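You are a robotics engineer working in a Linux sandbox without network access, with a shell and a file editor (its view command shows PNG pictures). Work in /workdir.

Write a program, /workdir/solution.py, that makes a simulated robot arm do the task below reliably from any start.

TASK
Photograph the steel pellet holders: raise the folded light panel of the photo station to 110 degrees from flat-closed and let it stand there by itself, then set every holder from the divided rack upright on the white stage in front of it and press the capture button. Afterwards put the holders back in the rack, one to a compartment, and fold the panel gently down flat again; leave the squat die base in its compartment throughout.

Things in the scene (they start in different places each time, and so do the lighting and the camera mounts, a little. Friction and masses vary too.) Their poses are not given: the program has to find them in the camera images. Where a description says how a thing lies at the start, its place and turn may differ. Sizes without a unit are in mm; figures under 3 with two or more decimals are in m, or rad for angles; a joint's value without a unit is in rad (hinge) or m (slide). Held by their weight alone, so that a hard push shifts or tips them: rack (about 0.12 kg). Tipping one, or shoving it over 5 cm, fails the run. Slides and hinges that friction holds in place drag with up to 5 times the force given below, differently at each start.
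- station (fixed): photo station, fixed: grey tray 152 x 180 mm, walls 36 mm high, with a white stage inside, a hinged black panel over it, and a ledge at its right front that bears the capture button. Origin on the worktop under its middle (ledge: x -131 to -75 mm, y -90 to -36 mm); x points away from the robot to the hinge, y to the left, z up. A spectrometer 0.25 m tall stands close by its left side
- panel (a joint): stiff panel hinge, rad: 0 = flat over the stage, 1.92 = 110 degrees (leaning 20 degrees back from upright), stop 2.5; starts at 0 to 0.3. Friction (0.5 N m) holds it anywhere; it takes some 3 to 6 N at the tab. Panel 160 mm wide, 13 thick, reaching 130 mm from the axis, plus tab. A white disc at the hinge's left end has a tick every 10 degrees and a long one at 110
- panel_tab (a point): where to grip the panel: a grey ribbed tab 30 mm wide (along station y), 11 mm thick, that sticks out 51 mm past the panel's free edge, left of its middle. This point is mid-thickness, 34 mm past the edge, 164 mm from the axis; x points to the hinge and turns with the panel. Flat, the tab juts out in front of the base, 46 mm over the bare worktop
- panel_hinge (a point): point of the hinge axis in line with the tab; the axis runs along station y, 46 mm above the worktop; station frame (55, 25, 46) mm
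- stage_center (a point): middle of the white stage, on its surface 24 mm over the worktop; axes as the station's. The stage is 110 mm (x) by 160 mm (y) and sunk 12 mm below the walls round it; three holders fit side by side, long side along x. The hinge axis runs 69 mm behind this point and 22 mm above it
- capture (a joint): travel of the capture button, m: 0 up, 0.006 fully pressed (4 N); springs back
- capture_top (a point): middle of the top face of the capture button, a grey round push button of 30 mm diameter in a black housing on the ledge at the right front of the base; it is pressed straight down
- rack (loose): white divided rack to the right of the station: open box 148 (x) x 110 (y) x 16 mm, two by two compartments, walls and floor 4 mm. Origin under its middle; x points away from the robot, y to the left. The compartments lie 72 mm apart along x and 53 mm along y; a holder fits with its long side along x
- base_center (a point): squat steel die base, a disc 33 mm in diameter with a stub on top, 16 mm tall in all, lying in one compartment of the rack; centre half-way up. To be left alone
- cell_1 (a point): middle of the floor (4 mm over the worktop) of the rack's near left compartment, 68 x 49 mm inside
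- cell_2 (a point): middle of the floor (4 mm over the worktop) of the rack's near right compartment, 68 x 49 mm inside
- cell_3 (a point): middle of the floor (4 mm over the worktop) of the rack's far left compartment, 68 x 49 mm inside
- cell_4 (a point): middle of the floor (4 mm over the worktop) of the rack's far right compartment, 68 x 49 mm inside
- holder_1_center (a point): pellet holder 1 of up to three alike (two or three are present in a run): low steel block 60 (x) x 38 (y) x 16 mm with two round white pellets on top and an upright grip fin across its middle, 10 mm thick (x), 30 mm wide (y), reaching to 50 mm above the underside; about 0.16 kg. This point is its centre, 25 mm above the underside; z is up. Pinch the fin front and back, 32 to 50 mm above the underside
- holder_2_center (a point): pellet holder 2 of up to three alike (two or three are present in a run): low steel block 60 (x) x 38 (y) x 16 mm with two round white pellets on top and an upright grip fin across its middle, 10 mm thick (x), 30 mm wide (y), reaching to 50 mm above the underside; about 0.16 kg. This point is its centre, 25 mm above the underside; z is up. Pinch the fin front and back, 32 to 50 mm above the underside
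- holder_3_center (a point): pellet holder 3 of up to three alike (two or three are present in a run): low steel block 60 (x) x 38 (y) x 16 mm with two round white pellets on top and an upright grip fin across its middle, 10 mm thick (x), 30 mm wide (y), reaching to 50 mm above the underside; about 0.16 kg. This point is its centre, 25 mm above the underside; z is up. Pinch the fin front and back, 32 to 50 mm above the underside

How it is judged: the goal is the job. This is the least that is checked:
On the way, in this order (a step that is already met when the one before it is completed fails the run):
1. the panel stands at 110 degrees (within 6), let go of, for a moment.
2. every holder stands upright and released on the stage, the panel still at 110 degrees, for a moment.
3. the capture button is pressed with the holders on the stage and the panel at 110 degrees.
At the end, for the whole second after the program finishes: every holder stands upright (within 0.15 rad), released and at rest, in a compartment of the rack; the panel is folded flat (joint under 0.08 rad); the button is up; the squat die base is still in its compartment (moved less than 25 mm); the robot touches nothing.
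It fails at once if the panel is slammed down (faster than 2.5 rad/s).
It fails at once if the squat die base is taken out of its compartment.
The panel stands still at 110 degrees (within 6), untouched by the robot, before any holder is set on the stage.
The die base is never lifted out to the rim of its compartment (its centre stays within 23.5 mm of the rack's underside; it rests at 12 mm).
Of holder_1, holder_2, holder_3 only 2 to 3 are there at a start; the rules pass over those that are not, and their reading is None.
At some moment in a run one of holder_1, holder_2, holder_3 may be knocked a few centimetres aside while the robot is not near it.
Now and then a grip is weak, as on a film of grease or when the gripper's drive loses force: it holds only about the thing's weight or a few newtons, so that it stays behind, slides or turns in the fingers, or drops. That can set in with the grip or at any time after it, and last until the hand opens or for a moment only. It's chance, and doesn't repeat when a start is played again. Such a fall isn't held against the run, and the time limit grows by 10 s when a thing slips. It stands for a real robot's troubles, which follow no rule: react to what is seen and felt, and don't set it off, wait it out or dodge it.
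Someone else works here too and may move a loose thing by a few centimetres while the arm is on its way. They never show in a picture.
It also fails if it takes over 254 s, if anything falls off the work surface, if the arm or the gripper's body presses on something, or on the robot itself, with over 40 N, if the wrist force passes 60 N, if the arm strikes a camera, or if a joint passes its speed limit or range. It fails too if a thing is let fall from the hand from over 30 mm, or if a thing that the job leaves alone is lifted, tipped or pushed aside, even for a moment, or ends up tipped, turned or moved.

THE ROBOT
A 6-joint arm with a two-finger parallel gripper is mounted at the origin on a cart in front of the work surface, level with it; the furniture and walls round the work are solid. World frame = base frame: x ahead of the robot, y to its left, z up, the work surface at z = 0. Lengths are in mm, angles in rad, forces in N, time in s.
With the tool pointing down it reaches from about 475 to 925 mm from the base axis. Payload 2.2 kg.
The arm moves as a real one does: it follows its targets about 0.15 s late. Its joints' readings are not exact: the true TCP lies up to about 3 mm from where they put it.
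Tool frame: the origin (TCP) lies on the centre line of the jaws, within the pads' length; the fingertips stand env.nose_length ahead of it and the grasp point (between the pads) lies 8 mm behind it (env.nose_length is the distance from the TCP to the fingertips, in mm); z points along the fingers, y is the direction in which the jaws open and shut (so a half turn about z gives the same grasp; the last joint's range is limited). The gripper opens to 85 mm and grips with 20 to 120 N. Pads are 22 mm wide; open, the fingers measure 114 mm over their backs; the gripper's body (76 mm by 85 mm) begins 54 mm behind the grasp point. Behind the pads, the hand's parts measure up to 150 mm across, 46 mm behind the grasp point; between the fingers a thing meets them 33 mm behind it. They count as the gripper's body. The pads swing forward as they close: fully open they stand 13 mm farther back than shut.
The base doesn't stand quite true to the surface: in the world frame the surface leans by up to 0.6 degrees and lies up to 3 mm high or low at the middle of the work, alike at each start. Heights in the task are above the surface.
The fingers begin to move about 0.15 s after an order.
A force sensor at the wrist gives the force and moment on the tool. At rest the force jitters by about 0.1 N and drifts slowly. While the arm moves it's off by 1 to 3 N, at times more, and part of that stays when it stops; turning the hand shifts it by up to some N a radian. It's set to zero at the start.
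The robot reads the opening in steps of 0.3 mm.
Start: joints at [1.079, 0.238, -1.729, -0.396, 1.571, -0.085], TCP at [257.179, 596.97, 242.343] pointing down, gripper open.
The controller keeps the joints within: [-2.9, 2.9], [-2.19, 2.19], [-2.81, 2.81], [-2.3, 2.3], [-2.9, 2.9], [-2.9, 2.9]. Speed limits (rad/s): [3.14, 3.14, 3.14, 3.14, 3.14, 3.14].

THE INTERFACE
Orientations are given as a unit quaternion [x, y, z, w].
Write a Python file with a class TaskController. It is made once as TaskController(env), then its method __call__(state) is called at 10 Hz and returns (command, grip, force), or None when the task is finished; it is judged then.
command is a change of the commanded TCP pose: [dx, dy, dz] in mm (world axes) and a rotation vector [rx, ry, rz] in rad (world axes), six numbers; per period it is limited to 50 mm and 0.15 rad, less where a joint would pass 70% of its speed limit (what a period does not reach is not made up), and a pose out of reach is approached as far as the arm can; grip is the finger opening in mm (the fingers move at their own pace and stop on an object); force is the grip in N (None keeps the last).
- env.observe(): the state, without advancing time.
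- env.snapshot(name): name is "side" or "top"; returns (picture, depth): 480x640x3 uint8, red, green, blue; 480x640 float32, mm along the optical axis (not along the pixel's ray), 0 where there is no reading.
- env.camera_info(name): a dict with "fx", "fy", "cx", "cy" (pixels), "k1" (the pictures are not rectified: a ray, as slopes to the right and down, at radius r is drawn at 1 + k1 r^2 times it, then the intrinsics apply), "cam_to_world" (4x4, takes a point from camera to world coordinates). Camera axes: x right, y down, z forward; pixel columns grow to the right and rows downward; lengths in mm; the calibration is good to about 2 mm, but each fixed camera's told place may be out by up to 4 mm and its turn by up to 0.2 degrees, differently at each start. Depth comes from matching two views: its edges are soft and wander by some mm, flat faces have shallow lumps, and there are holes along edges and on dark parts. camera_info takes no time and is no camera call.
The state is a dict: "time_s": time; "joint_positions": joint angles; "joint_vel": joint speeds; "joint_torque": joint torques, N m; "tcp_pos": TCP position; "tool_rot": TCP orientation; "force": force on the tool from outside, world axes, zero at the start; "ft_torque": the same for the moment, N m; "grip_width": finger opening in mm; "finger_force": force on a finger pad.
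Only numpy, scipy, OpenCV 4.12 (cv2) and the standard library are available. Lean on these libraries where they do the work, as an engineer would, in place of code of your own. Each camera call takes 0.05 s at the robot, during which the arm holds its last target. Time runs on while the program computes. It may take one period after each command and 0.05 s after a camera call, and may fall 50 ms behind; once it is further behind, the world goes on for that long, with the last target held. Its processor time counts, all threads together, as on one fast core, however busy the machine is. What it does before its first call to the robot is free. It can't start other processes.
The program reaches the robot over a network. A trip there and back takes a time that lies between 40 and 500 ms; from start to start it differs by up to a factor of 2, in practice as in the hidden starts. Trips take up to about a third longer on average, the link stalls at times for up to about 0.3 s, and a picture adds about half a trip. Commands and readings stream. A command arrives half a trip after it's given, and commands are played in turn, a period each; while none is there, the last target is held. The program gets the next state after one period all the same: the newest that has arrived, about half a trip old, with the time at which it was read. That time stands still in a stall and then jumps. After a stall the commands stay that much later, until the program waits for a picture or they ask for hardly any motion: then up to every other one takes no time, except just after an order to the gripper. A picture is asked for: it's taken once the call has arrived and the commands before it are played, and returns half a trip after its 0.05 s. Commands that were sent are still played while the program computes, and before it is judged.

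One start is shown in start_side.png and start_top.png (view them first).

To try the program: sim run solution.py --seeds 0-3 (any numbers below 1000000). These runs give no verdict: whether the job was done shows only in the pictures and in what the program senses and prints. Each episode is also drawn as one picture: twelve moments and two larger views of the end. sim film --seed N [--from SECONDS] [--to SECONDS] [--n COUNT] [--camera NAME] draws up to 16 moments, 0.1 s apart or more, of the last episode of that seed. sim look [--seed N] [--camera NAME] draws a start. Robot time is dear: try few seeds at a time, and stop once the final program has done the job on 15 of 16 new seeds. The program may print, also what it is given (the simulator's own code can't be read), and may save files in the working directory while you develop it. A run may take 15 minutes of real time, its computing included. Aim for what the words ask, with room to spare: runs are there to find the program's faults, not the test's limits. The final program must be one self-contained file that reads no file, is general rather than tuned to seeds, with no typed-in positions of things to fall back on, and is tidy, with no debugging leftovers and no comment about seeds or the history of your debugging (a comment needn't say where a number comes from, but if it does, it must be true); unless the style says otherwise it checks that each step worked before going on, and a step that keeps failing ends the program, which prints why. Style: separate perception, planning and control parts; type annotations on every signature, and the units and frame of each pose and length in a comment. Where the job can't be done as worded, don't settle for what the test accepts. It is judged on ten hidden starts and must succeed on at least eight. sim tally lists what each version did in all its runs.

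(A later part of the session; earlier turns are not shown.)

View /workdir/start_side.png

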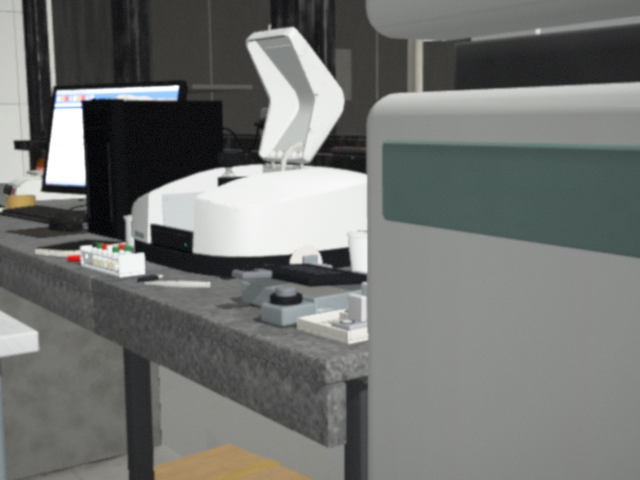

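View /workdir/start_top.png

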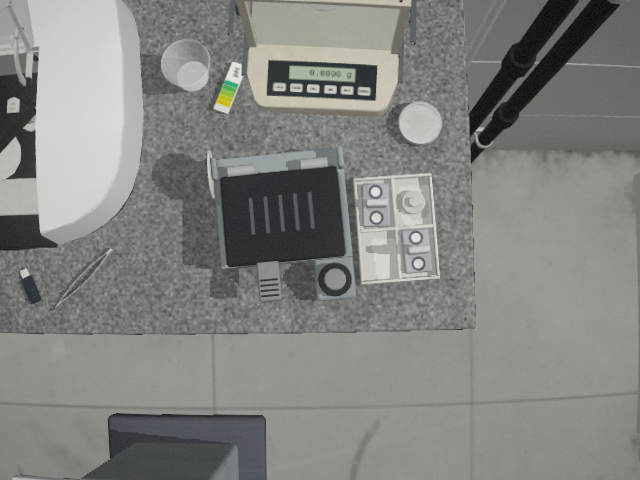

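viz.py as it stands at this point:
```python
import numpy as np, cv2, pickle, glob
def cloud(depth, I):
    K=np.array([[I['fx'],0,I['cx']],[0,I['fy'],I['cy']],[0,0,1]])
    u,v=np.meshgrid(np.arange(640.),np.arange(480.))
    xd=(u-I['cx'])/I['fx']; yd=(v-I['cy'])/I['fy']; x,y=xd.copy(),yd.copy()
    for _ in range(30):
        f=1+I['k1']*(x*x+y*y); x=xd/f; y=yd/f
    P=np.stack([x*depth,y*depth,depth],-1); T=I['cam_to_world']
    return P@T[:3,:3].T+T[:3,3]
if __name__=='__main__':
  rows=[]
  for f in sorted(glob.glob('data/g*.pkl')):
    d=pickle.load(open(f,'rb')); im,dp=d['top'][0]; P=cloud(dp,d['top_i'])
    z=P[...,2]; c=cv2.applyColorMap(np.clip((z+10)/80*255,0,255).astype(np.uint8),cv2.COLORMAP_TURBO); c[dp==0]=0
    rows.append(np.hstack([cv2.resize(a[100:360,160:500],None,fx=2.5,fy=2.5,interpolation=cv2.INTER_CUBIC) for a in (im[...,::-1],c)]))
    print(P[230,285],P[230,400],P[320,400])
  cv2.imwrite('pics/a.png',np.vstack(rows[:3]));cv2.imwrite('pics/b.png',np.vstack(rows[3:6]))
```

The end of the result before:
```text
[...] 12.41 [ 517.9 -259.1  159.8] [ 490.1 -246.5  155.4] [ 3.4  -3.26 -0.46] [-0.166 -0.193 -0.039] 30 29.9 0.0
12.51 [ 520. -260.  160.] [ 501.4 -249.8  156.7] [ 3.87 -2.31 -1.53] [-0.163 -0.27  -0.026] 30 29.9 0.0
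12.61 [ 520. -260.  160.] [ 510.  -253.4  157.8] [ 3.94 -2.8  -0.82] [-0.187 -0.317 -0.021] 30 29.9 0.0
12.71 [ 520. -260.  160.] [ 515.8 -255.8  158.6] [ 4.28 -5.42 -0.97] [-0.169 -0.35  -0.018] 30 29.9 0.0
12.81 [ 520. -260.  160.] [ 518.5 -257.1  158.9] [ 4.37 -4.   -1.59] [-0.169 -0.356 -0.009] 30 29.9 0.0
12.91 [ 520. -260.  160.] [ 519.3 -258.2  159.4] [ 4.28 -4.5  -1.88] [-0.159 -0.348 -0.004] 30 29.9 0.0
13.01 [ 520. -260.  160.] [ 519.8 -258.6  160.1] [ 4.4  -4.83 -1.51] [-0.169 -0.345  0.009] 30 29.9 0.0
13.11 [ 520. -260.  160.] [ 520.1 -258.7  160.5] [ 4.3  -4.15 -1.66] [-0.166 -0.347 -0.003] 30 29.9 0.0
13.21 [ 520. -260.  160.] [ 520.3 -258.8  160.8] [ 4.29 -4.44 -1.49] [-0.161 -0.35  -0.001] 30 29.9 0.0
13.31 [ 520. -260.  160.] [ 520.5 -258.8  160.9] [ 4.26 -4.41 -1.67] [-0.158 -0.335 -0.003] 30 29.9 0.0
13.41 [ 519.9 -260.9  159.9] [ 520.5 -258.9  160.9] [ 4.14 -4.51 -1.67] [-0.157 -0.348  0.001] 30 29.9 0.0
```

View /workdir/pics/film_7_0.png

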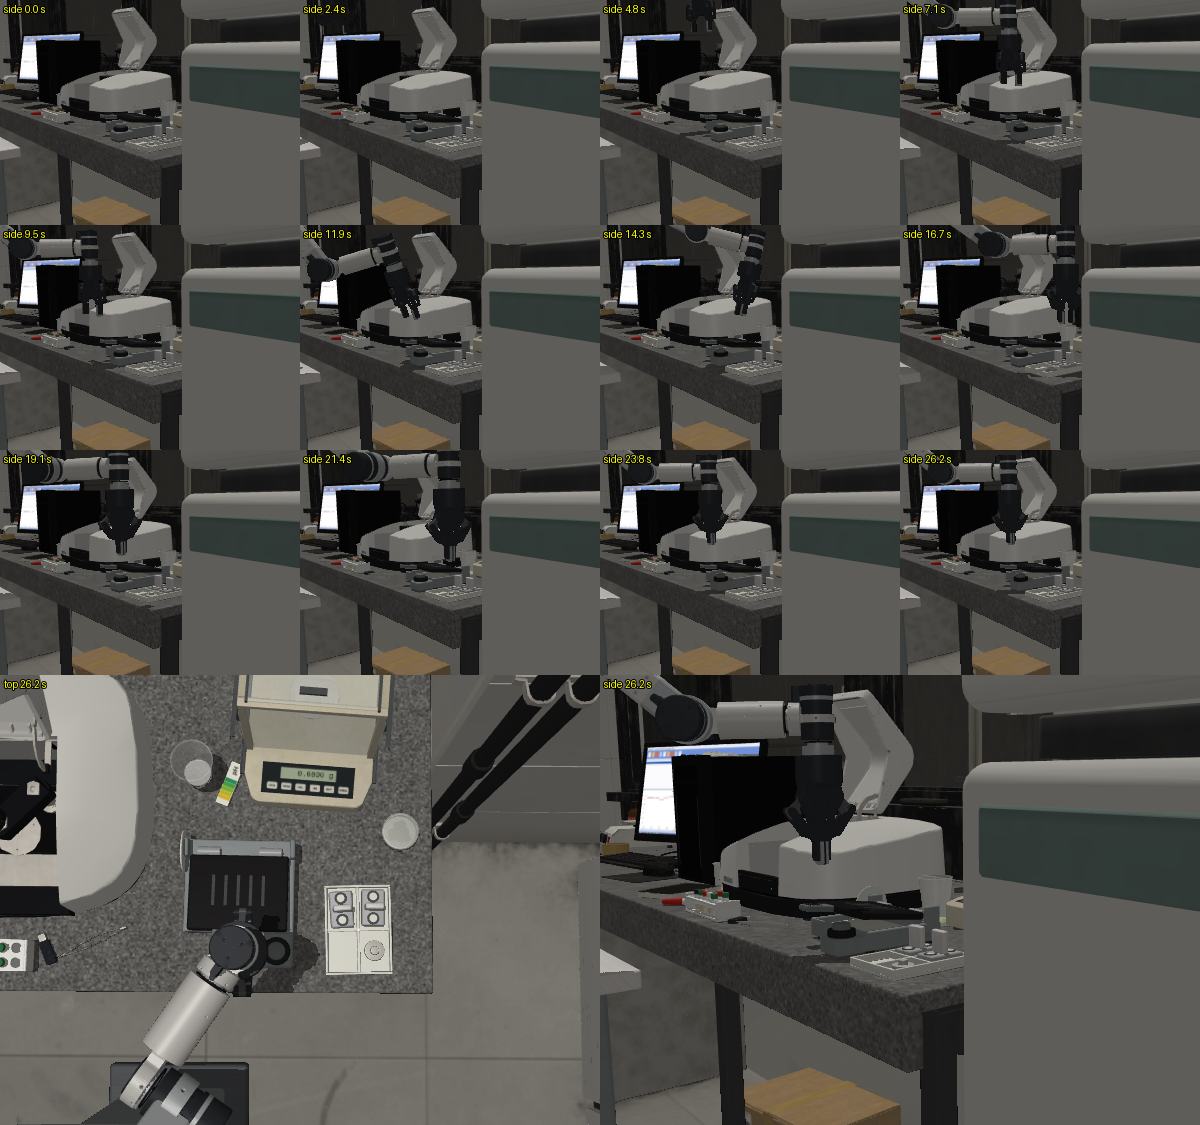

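```bash
cd /workdir; cat > rect.py <<'E'
from viz import *
def proj(P,I):
    T=I['cam_to_world']; c=(P-T[:3,3])@T[:3,:3]; x=c[...,:2]/c[...,2:]; f=1+I['k1']*(x*x).sum(-1,keepdims=True)
    return x*f*[I['fx'],I['fy']]+[I['cx'],I['cy']]
def rect(im,I,cx,cy,z,hx,hy,s,yaw=0):
    a,b=np.meshgrid(np.arange(hx,-hx,-s),np.arange(hy,-hy,-s),indexing='ij')
    P=np.stack([cx+a*np.cos(yaw)-b*np.sin(yaw),cy+a*np.sin(yaw)+b*np.cos(yaw),a*0+z],-1); uv=proj(P,I).astype(np.float32)
    return cv2.remap(im,uv[...,0],uv[...,1],cv2.INTER_CUBIC)
if __name__=='__main__':
    d=pickle.load(open(sorted(glob.glob('data/g*.pkl'))[0],'rb'))
    im=np.mean([a[0] for a in d['top']],0).astype(np.uint8)[...,::-1]
    print([np.abs(d['top'][0][k].astype(float)-d['top'][1][k])[150:300,200:420].mean() for k in (0,1)])
    a=rect(im,d['top_i'],510,-235,50,130,110,.25); b=rect(im,d['top_i'],480,-430,24,130,80,.25)
    cv2.imwrite('pics/a.png',np.hstack([a,b]))
    cv2.imwrite('pics/b.png',cv2.resize(d['side'][0][0][200:340,190:400,::-1],None,fx=6,fy=6,interpolation=cv2.INTER_CUBIC))
E
python3 rect.py
```

View /workdir/pics/a.png

View /workdir/pics/b.png

```text
[np.float64(1.9733737373737374), np.float64(27.19744199810606)]
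```

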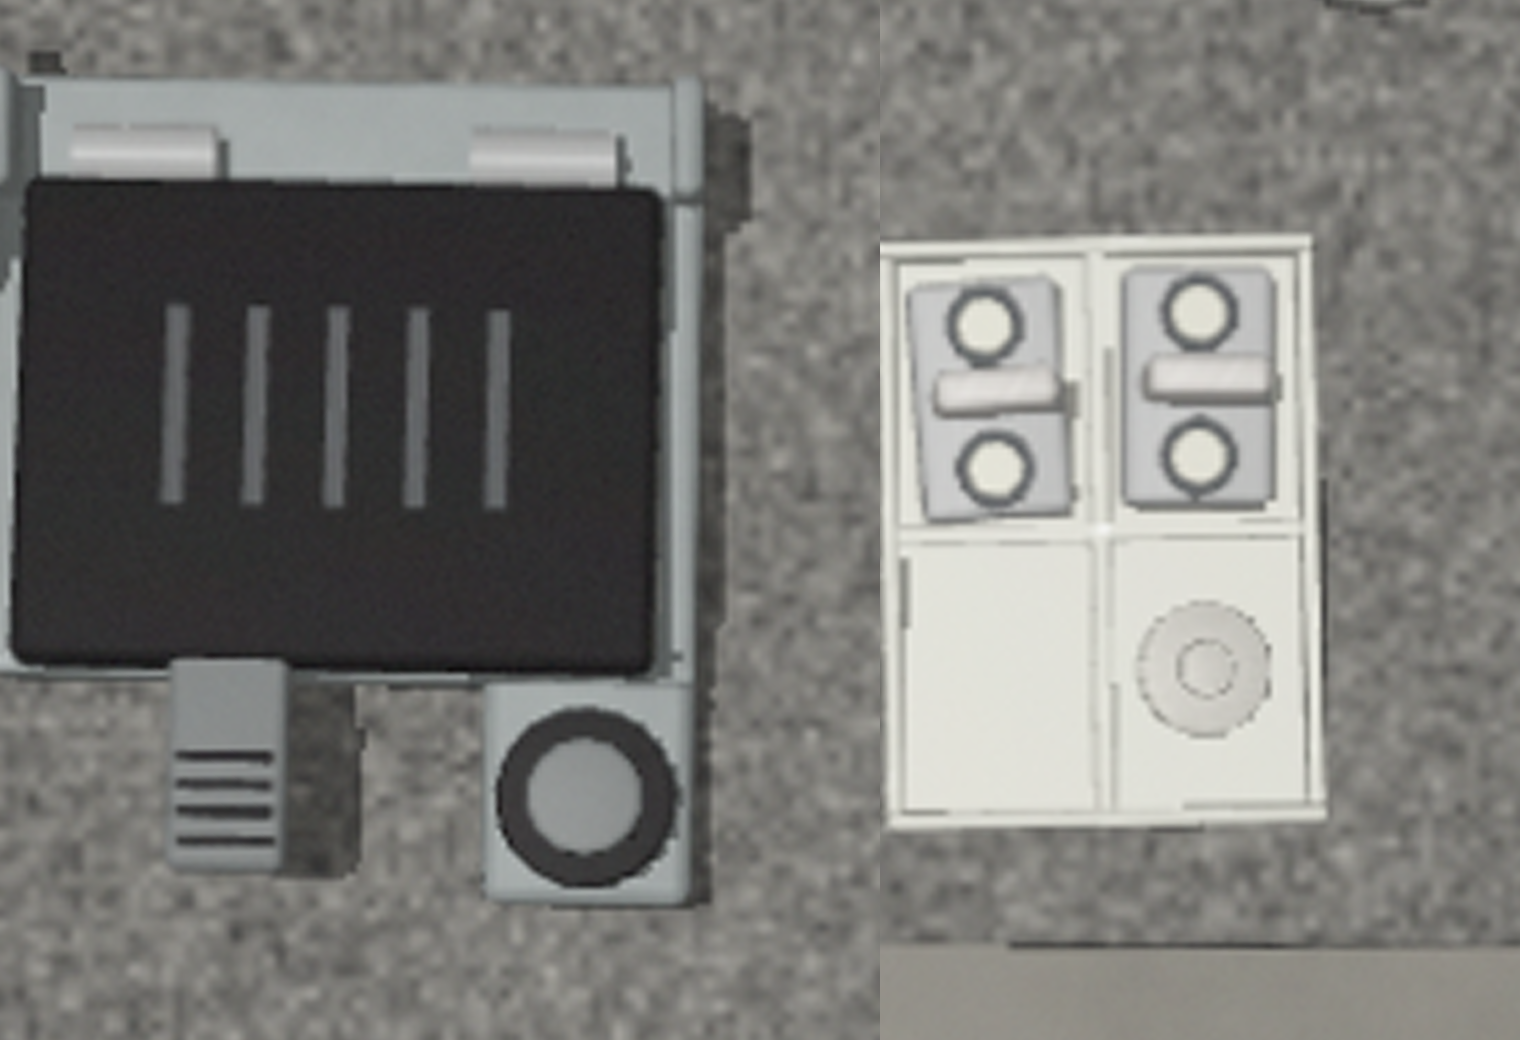

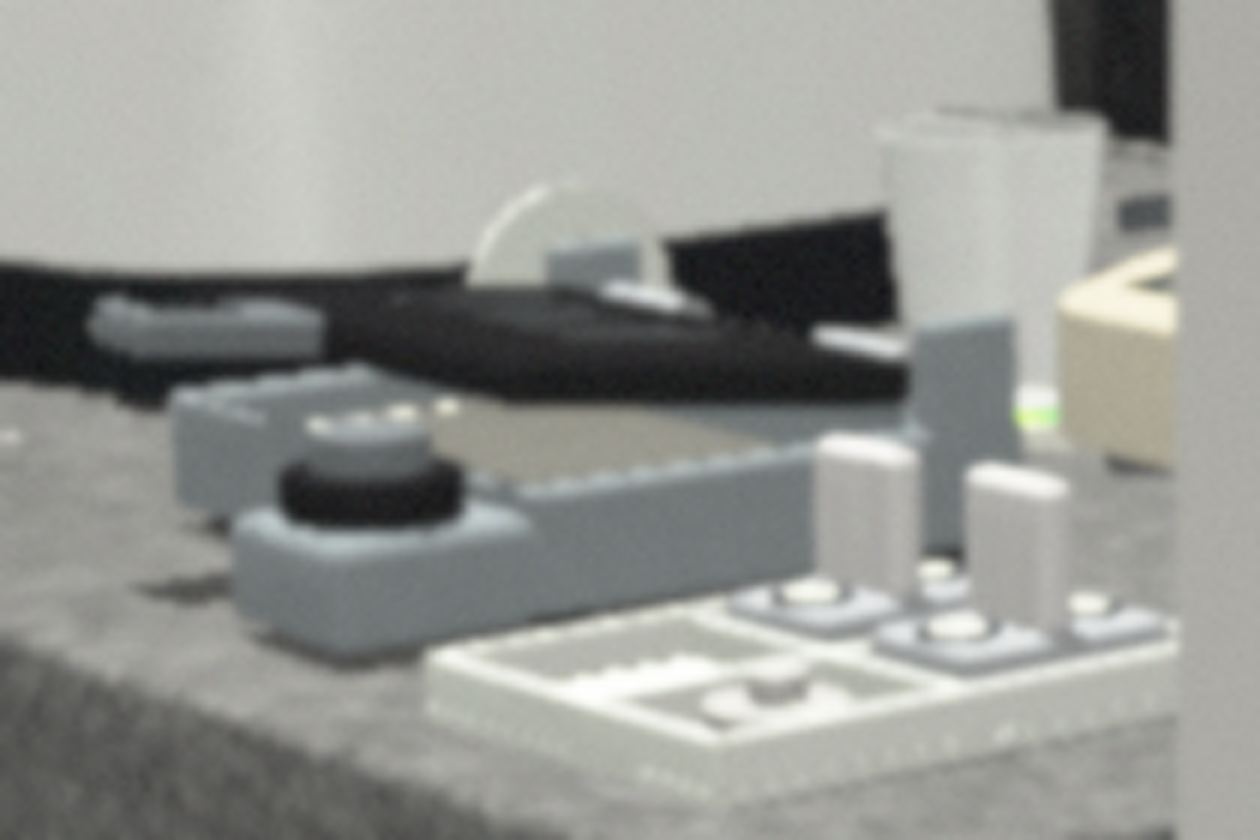

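```bash
cd /workdir; mkdir -p parts; cat > parts/1_head.py <<'E'
"""Photograph the pellet holders at the photo station and put everything back.

Lengths are in mm, angles in rad, forces in N and times in s throughout.
Frames: "world" is the robot's base frame; "seen" is the world as the top camera's
calibration tells it, which is some mm off; "station", "rack" and "holder" are the things'
own frames (origin under the middle, x away from the robot, z up).
"""
from __future__ import annotations

from dataclasses import dataclass
from typing import Any, Callable, Generator, Optional, Sequence

import cv2
import numpy as np
from scipy.ndimage import gaussian_filter1d, map_coordinates
from scipy.optimize import least_squares
from scipy.spatial.transform import Rotation

Array = np.ndarray
State = dict[str, Any]
Steps = Generator[Array, None, Any]  # yields one six-number command per period

# ======================================================================================
# The things' shapes
# ======================================================================================

HINGE = np.array([55.0, 25.0, 46.0])  # mm, station frame: the axis in line with the tab
PANEL_SPAN = (10.0, 130.0)  # mm from the axis: the black plate
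PANEL_HALF_WIDTH = 80.0  # mm
PANEL_HALF_THICK = 6.5  # mm
PANEL_OPEN = np.radians(110.0)  # rad
TAB_RADIUS = 164.0  # mm from the axis: the grip point
TAB_END = 181.0  # mm from the axis
TAB_WIDTH = 30.0  # mm
TAB_HALF_THICK = 5.5  # mm
STAGE = np.array([-14.0, 0.0, 24.0])  # mm, station frame: middle of its surface
STAGE_HALF = np.array([55.0, 80.0])  # mm along station x, y
TRAY_HALF = np.array([76.0, 90.0])  # mm along station x, y
TRAY_TOP = 36.0  # mm over the worktop
LEDGE_FRONT = -131.0  # mm, station x
BUTTON = np.array([-103.0, -63.0, 52.0])  # mm, station frame: middle of its top, roughly in z
BUTTON_RADIUS = 15.0  # mm
BUTTON_TRAVEL = 6.0  # mm
HOUSING_RADIUS = 22.5  # mm
HOUSING_TOP = 41.0  # mm over the worktop

RACK_HALF = np.array([74.0, 55.0])  # mm along rack x, y
RACK_TOP = 16.0  # mm over the worktop
RACK_FLOOR = 4.0  # mm over the worktop
CELLS = np.array([[-36.0, 26.5], [-36.0, -26.5], [36.0, 26.5], [36.0, -26.5]])  # mm, rack frame
CELL_HALF = np.array([34.0, 24.5])  # mm along rack x, y

HOLDER_HALF = np.array([30.0, 19.0])  # mm along holder x, y
HOLDER_HEIGHT = 50.0  # mm, underside to the top of the fin
FIN_THICK = 10.0  # mm
PELLET_X = 18.0  # mm from the holder's middle
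PELLET_RADIUS = 6.5  # mm
PELLET_RING_RADIUS = 9.5  # mm: the dark seat round a pellet
PELLET_TOP = 18.0  # mm over the holder's underside


class Failure(Exception):
    """A step that cannot be done; the message says why."""


@dataclass(frozen=True)
class Pose:
    """A place on the worktop: x, y in mm and yaw in rad, seen frame."""

    x: float
    y: float
    yaw: float

    @property
    def xy(self) -> Array:
        """The origin, mm, seen frame."""
        return np.array([self.x, self.y])

    def turn(self, local: Any) -> Array:
        """Directions (..., 2 or 3) from this frame to the seen frame."""
        out = np.array(local, float)
        c, s = np.cos(self.yaw), np.sin(self.yaw)
        out[..., :2] = out[..., :2] @ np.array([[c, s], [-s, c]])
        return out

    def place(self, local: Any) -> Array:
        """Points (..., 2 or 3; mm) from this frame to the seen frame."""
        out = self.turn(local)
        out[..., :2] += self.xy
        return out

    def local(self, seen: Array) -> Array:
        """Points (..., 2 or more; mm) from the seen frame to this frame's x, y."""
        return Pose(0.0, 0.0, -self.yaw).turn(seen[..., :2] - self.xy)

    def child(self, xy: Array) -> Pose:
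        """The pose at xy (mm, this frame) with the same yaw."""
        return Pose(*self.place(xy[:2]), self.yaw)


def half_turn(angle: float) -> float:
    """The angle (rad) brought within a quarter turn of zero by half turns."""
    return (angle + np.pi / 2) % np.pi - np.pi / 2


def on_panel(angle: float, radius: Any, y: Any, lift: Any = 0.0) -> Array:
    """Points of the panel at `angle`, in the station frame (mm).

    radius: mm from the axis; y: mm, station y; lift: mm from mid-thickness to the outer face.
    """
    c, s = np.cos(angle), np.sin(angle)
    x = HINGE[0] - radius * c + lift * s
    z = HINGE[2] + radius * s + lift * c
    return np.stack(np.broadcast_arrays(x, y, z), axis=-1)


E
cat > parts/2_perc.py <<'E'
# ======================================================================================
# Perception (all results in the seen frame)
# ======================================================================================

MAP_STEP = 1.5  # mm per pixel of the bird's-eye map
MAP_HALF = (300.0, 390.0)  # mm along x, y round the spot under the camera's axis
SEARCH_YAWS = np.radians(np.arange(-24.0, 25.0, 4.0))  # rad

# A model maps parameters to points on edges and to points 1 mm to their bright side,
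# both (n, 3), mm, seen frame.
EdgeModel = Callable[[Array], tuple[Array, Array]]


class View:
    """One picture from the top camera, with its geometry."""

    def __init__(self, picture: Array, depth: Array, info: dict[str, Any]) -> None:
        self.grey = cv2.cvtColor(picture, cv2.COLOR_RGB2GRAY).astype(np.float32)
        self.depth = depth  # mm along the optical axis
        self.focal = np.array([info["fx"], info["fy"]])  # pixels
        self.centre = np.array([info["cx"], info["cy"]])  # pixels
        self.k1 = info["k1"]
        self.axes = info["cam_to_world"][:3, :3]
        self.eye = info["cam_to_world"][:3, 3]  # mm, seen frame
        self.middle = self.slide(self.eye + self.axes[:, 2], 0.0)[:2]  # mm, seen frame

    def project(self, points: Array) -> Array:
        """Pixels (column, row) of points (..., 3; mm, seen frame)."""
        cam = (points - self.eye) @ self.axes
        slope = cam[..., :2] / cam[..., 2:]
        bend = 1.0 + self.k1 * np.sum(slope**2, axis=-1, keepdims=True)
        return slope * bend * self.focal + self.centre

    def slide(self, point: Array, z: float) -> Array:
        """The point at height z on the same ray as `point` (mm, seen frame)."""
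        ray = point - self.eye
        return self.eye + ray * (z - self.eye[2]) / ray[2]

    def brightness(self, points: Array) -> Array:
        """Grey values at points (..., 3; mm, seen frame)."""
        pixel = self.project(points)
        return map_coordinates(self.grey, [pixel[..., 1], pixel[..., 0]], order=1, mode="nearest")

    def height_over(self, points: Array) -> Array:
        """How much nearer (mm) the depth reading is than each point (mm, seen frame); NaN in holes."""
        pixel = self.project(points)
        reading = map_coordinates(self.depth, [pixel[..., 1], pixel[..., 0]], order=0)
        return np.where(reading > 0, (points - self.eye) @ self.axes[:, 2] - reading, np.nan)

    def bird_map(self, z: float) -> tuple[Array, Array]:
        """The picture drawn on the plane at height z (mm), and its pixels' x, y (mm, seen frame)."""
        xy = grid(MAP_HALF[0], MAP_HALF[1], MAP_STEP) + self.middle
        pixel = self.project(with_height(xy, z)).astype(np.float32)
        return cv2.remap(self.grey, pixel, None, cv2.INTER_LINEAR, borderMode=cv2.BORDER_REPLICATE), xy


def grid(half_x: float, half_y: float, step: float) -> Array:
    """Evenly spaced points (rows, columns, 2; mm) centred on zero."""
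    nx, ny = int(half_x / step), int(half_y / step)
    return np.moveaxis(np.mgrid[-nx:nx + 1, -ny:ny + 1], 0, -1) * step


def with_height(xy: Array, z: float) -> Array:
    """Points (..., 2) put at height z (mm)."""
    return np.concatenate([xy, np.full_like(xy[..., :1], z)], axis=-1)


def within(xy: Array, centre: Any, half: Any) -> Array:
    """Whether points (..., 2; mm) lie in the box centre +- half of the same frame."""
    return np.all(np.abs(xy - centre) <= half, axis=-1)


def match_pattern(view: View, z: float, pattern: Callable[[Array], Array],
                  half: tuple[float, float]) -> tuple[Pose, float]:
    """The best place of a flat grey pattern at height z (mm), and its correlation.

    pattern gives the grey at points (mm) of its own frame; half is its reach in x, y (mm).
    """
    picture, xy = view.bird_map(z)
    picture, xy = cv2.pyrDown(picture), xy[::2, ::2]
    patch = grid(half[0], half[1], 2 * MAP_STEP)
    best = (Pose(0.0, 0.0, 0.0), -1.0)
    for yaw in SEARCH_YAWS:
        template = pattern(Pose(0.0, 0.0, yaw).local(patch)).astype(np.float32)
        _, score, _, (col, row) = cv2.minMaxLoc(cv2.matchTemplate(picture, template, cv2.TM_CCOEFF_NORMED))
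        if score > best[1]:
            best = (Pose(*xy[row + patch.shape[0] // 2, col + patch.shape[1] // 2], yaw), score)
    return best


def fit_edges(view: View, model: EdgeModel, start: Sequence[float],
              reaches: Sequence[float]) -> tuple[Array, float]:
    """Fit a model to the picture's edges, searching each of `reaches` (mm) across them in turn.

    Returns the parameters and the share of the model's points that lie on an edge.
    """
    params, share = np.array(start, float), 0.0
    for reach in reaches:
        edge, bright = model(params)
        offsets = np.arange(-reach, reach + 0.1, 0.25)
        profiles = view.brightness(edge[:, None] + offsets[:, None] * (bright - edge)[:, None])
        slopes = gaussian_filter1d(profiles, 3.0, axis=1, order=1, mode="nearest")
        found = view.project(edge + offsets[np.argmax(slopes, axis=1), None] * (bright - edge))
        across = view.project(bright) - view.project(edge)
        across /= np.linalg.norm(across, axis=1, keepdims=True)

        def misses(p: Array) -> Array:
            return np.sum((view.project(model(p)[0]) - found) * across, axis=1)  # pixels

        fit = least_squares(misses, params, loss="cauchy", f_scale=reach / 6, x_scale="jac", max_nfev=15)
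        params, share = fit.x, float(np.mean(np.abs(fit.fun) < 1.0))
    return params, share


def circle_edge(centre: Array, radius: float, bright_outside: bool) -> tuple[Array, Array]:
    """Edge points and bright-side points of a level circle (mm, in the frame of `centre`)."""
    turn = np.linspace(0.0, 2 * np.pi, 24, endpoint=False)
    out = np.stack([np.cos(turn), np.sin(turn), 0 * turn], axis=-1)
    return centre + radius * out, centre + (radius + (1 if bright_outside else -1)) * out


def placed(pose: Pose, edges: Sequence[tuple[Array, Array]]) -> tuple[Array, Array]:
    """Edges given in a thing's frame, joined and brought to the seen frame (mm)."""
    return pose.place(np.vstack([e[0] for e in edges])), pose.place(np.vstack([e[1] for e in edges]))


def find_station(view: View) -> tuple[Pose, float]:
    """The station and the angle (rad) of its panel, which must be nearly shut."""

    def pattern(xy: Array) -> Array:
        from_button = np.linalg.norm(xy - BUTTON[:2], axis=-1)
        housing = (from_button > BUTTON_RADIUS) & (from_button < HOUSING_RADIUS)
        plate = within(xy, (HINGE[0] - np.mean(PANEL_SPAN), 0.0), (np.ptp(PANEL_SPAN) / 2, PANEL_HALF_WIDTH))
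        return ~(housing | plate)

    def model(p: Array) -> tuple[Array, Array]:
        along = np.linspace(PANEL_SPAN[0] + 10, PANEL_SPAN[1] - 10, 24)
        across = np.linspace(-70.0, 70.0, 30)
        beside_tab = across[np.abs(across - HINGE[1]) > TAB_WIDTH / 2 + 4]
        edges = [circle_edge(with_height(BUTTON[:2], HOUSING_TOP), HOUSING_RADIUS, True),
                 circle_edge(BUTTON, BUTTON_RADIUS, False)]
        for side in (-1, 1):
            edges.append((on_panel(p[3], along, side * PANEL_HALF_WIDTH),
                          on_panel(p[3], along, side * (PANEL_HALF_WIDTH + 1))))
        edges.append((on_panel(p[3], PANEL_SPAN[0], across, 4.0), on_panel(p[3], PANEL_SPAN[0] - 1, across, 4.0)))
        edges.append((on_panel(p[3], PANEL_SPAN[1], beside_tab, -4.0),
                      on_panel(p[3], PANEL_SPAN[1] + 1, beside_tab, -4.0)))
        return placed(Pose(*p[:3]), edges)

    rough, score = match_pattern(view, BUTTON[2], pattern, (132.0, 96.0))
    params, share = fit_edges(view, model, [rough.x, rough.y, rough.yaw, 0.15], (7.0, 4.0, 2.5))
    if score < 0.5 or share < 0.6:
        raise Failure(f"the station is not to be seen (match {score:.2f}, edges {share:.2f})")
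    return Pose(*params[:3]), float(params[3])


def find_rack(view: View) -> Optional[Pose]:
    """The rack, from its bright outline; None if that is not to be seen."""

    def pattern(xy: Array) -> Array:
        return within(xy, 0.0, RACK_HALF)

    def model(p: Array) -> tuple[Array, Array]:
        edges = []
        for axis in (0, 1):
            for side in (-1, 1):
                points = np.full((24, 3), RACK_TOP)
                points[:, 1 - axis] = np.linspace(-0.92, 0.92, 24) * RACK_HALF[1 - axis]
                points[:, axis] = side * RACK_HALF[axis]
                edges.append((points, points - side * np.eye(3)[axis]))
        return placed(Pose(*p), edges)

    rough, score = match_pattern(view, RACK_TOP, pattern, (RACK_HALF[0] + 18, RACK_HALF[1] + 18))
    params, share = fit_edges(view, model, [rough.x, rough.y, rough.yaw], (6.0, 3.0, 2.0))
    print('rack',score,share)
    return Pose(*params) if score > 0.5 and share > 0.6 else None


def find_pellets(view: View, z: float) -> list[Array]:
    """Middles of the white pellets in their dark seats, taken to lie at height z (mm, seen frame)."""
    picture, xy = view.bird_map(z)
    radius = np.linalg.norm(grid(12.0, 12.0, MAP_STEP), axis=-1)
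    template = np.where(radius < PELLET_RADIUS, 1.0, np.where(radius < PELLET_RING_RADIUS, 0.0, 0.65))
    template = cv2.GaussianBlur(template.astype(np.float32), (0, 0), 0.6)
    score = cv2.matchTemplate(picture, template, cv2.TM_CCOEFF_NORMED)
    peaks = np.argwhere((score > 0.55) & (score == cv2.dilate(score, np.ones((9, 9)))))
    peaks = sorted(peaks, key=lambda peak: -score[tuple(peak)])
    print([round(float(score[tuple(peak)]),2) for peak in peaks])
    return [with_height(xy[tuple(peak + template.shape[0] // 2)], z) for peak in peaks]
E
cat parts/1_head.py parts/2_perc.py > perc.py; cat > tp.py <<'E'
from perc import *
import pickle,glob,time
for f in sorted(glob.glob('data/g*.pkl')):
    d=pickle.load(open(f,'rb'))
    for k in (0,1):
        v=View(*d['top'][k],d['top_i']); t=time.process_time()
        s,a=find_station(v); t1=time.process_time(); r=find_rack(v); t2=time.process_time(); p=find_pellets(v,22)
        g=grid(45,60,3); h=v.height_over(s.place(on_panel(0,g[...,0]+75,g[...,1],6.5))); ok=np.isfinite(h)
        c=np.polyfit(g[...,0][ok]+75,h[ok],1)
        tb=np.nanmedian(v.height_over(s.place(with_height(grid(150,150,5),0)))[~within(grid(150,150,5),(-25,-25),(120,130))])
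        print(np.round([s.x,s.y,s.yaw,a,c[0],(np.nanmean(h)-tb)/75],3),np.round([r.x,r.y,r.yaw],3),np.round([t1-t,t2-t1,time.process_time()-t2],2))
E
OMP_NUM_THREADS=1 python3 tp.py
```

```text
rack 0.8844804167747498 1.0
[0.92, 0.87, 0.87, 0.84]
[ 5.47035e+02 -2.12122e+02 -4.40000e-02  1.49000e-01  5.90000e-02
  1.11000e-01] [ 4.77673e+02 -4.05541e+02  2.10000e-02] [1.03 0.36 0.05]
rack 0.884465217590332 1.0
[0.92, 0.87, 0.87, 0.84]
[ 5.46876e+02 -2.12171e+02 -4.40000e-02  1.53000e-01  8.10000e-02
  1.08000e-01] [ 4.77661e+02 -4.05561e+02  2.00000e-02] [0.18 0.09 0.05]
rack 0.7666637897491455 1.0
[0.92, 0.88, 0.84, 0.78, 0.74, 0.71]
[ 5.22871e+02 -1.89315e+02 -5.00000e-02  9.80000e-02  2.00000e-02
  7.80000e-02] [ 5.12952e+02 -3.76452e+02  7.70000e-02] [0.86 0.17 0.05]
rack 0.7667056918144226 1.0
[0.92, 0.88, 0.84, 0.78, 0.75, 0.71]
[ 5.22859e+02 -1.89298e+02 -4.90000e-02  9.70000e-02  3.40000e-02
  8.00000e-02] [ 5.12968e+02 -3.76447e+02  7.60000e-02] [0.19 0.09 0.06]
rack 0.8060976266860962 1.0
[0.92, 0.89, 0.87, 0.86, 0.84, 0.81]
[ 5.21099e+02 -2.87714e+02 -4.30000e-02  2.46000e-01  2.37000e-01
  2.85000e-01] [ 4.77827e+02 -4.66612e+02 -3.00000e-02] [0.13 0.06 0.03]
rack 0.8060927391052246 1.0
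[0.92, 0.89, 0.87, 0.86, 0.84, 0.81]
[ 5.21134e+02 -2.87712e+02 -4.30000e-02  2.46000e-01  2.42000e-01
  2.74000e-01] [ 4.77819e+02 -4.66611e+02 -3.00000e-02] [0.14 0.09 0.07]
rack 0.7927646636962891 1.0
[0.94, 0.89, 0.84, 0.83]
[ 5.52177e+02 -1.91843e+02 -6.50000e-02  2.13000e-01  1.81000e-01
  2.01000e-01] [ 4.90451e+02 -3.83205e+02  4.40000e-02] [0.28 0.1  0.05]
rack 0.7928681969642639 1.0
[0.94, 0.89, 0.83, 0.83]
[ 5.52091e+02 -1.91855e+02 -6.50000e-02  2.14000e-01  2.07000e-01
  2.10000e-01] [ 4.90447e+02 -3.83209e+02  4.30000e-02] [0.19 0.09 0.04]
rack 0.8534963130950928 1.0
[0.89, 0.84, 0.8, 0.78]
[ 5.35555e+02 -2.49873e+02  1.30000e-02  1.41000e-01  1.59000e-01
  1.31000e-01] [ 4.85011e+02 -4.38158e+02 -6.20000e-02] [0.84 0.66 0.04]
rack 0.8536763787269592 1.0
[0.89, 0.84, 0.8, 0.78]
[ 5.35594e+02 -2.49884e+02  1.30000e-02  1.40000e-01  1.40000e-01
  1.36000e-01] [ 4.85025e+02 -4.38135e+02 -6.10000e-02] [0.18 0.2  0.05]
rack 0.8373813629150391 1.0
[0.88, 0.79, 0.77, 0.75]
[ 5.27147e+02 -1.92268e+02 -9.60000e-02  1.80000e-01  2.46000e-01
  2.30000e-01] [ 4.95997e+02 -3.82757e+02 -7.30000e-02] [0.21 0.07 0.04]
rack 0.837867796421051 1.0
[0.88, 0.79, 0.77, 0.75]
[ 5.27106e+02 -1.92261e+02 -9.70000e-02  1.83000e-01  2.61000e-01
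  1.99000e-01] [ 4.95983e+02 -3.82781e+02 -7.30000e-02] [0.13 0.08 0.04]
```

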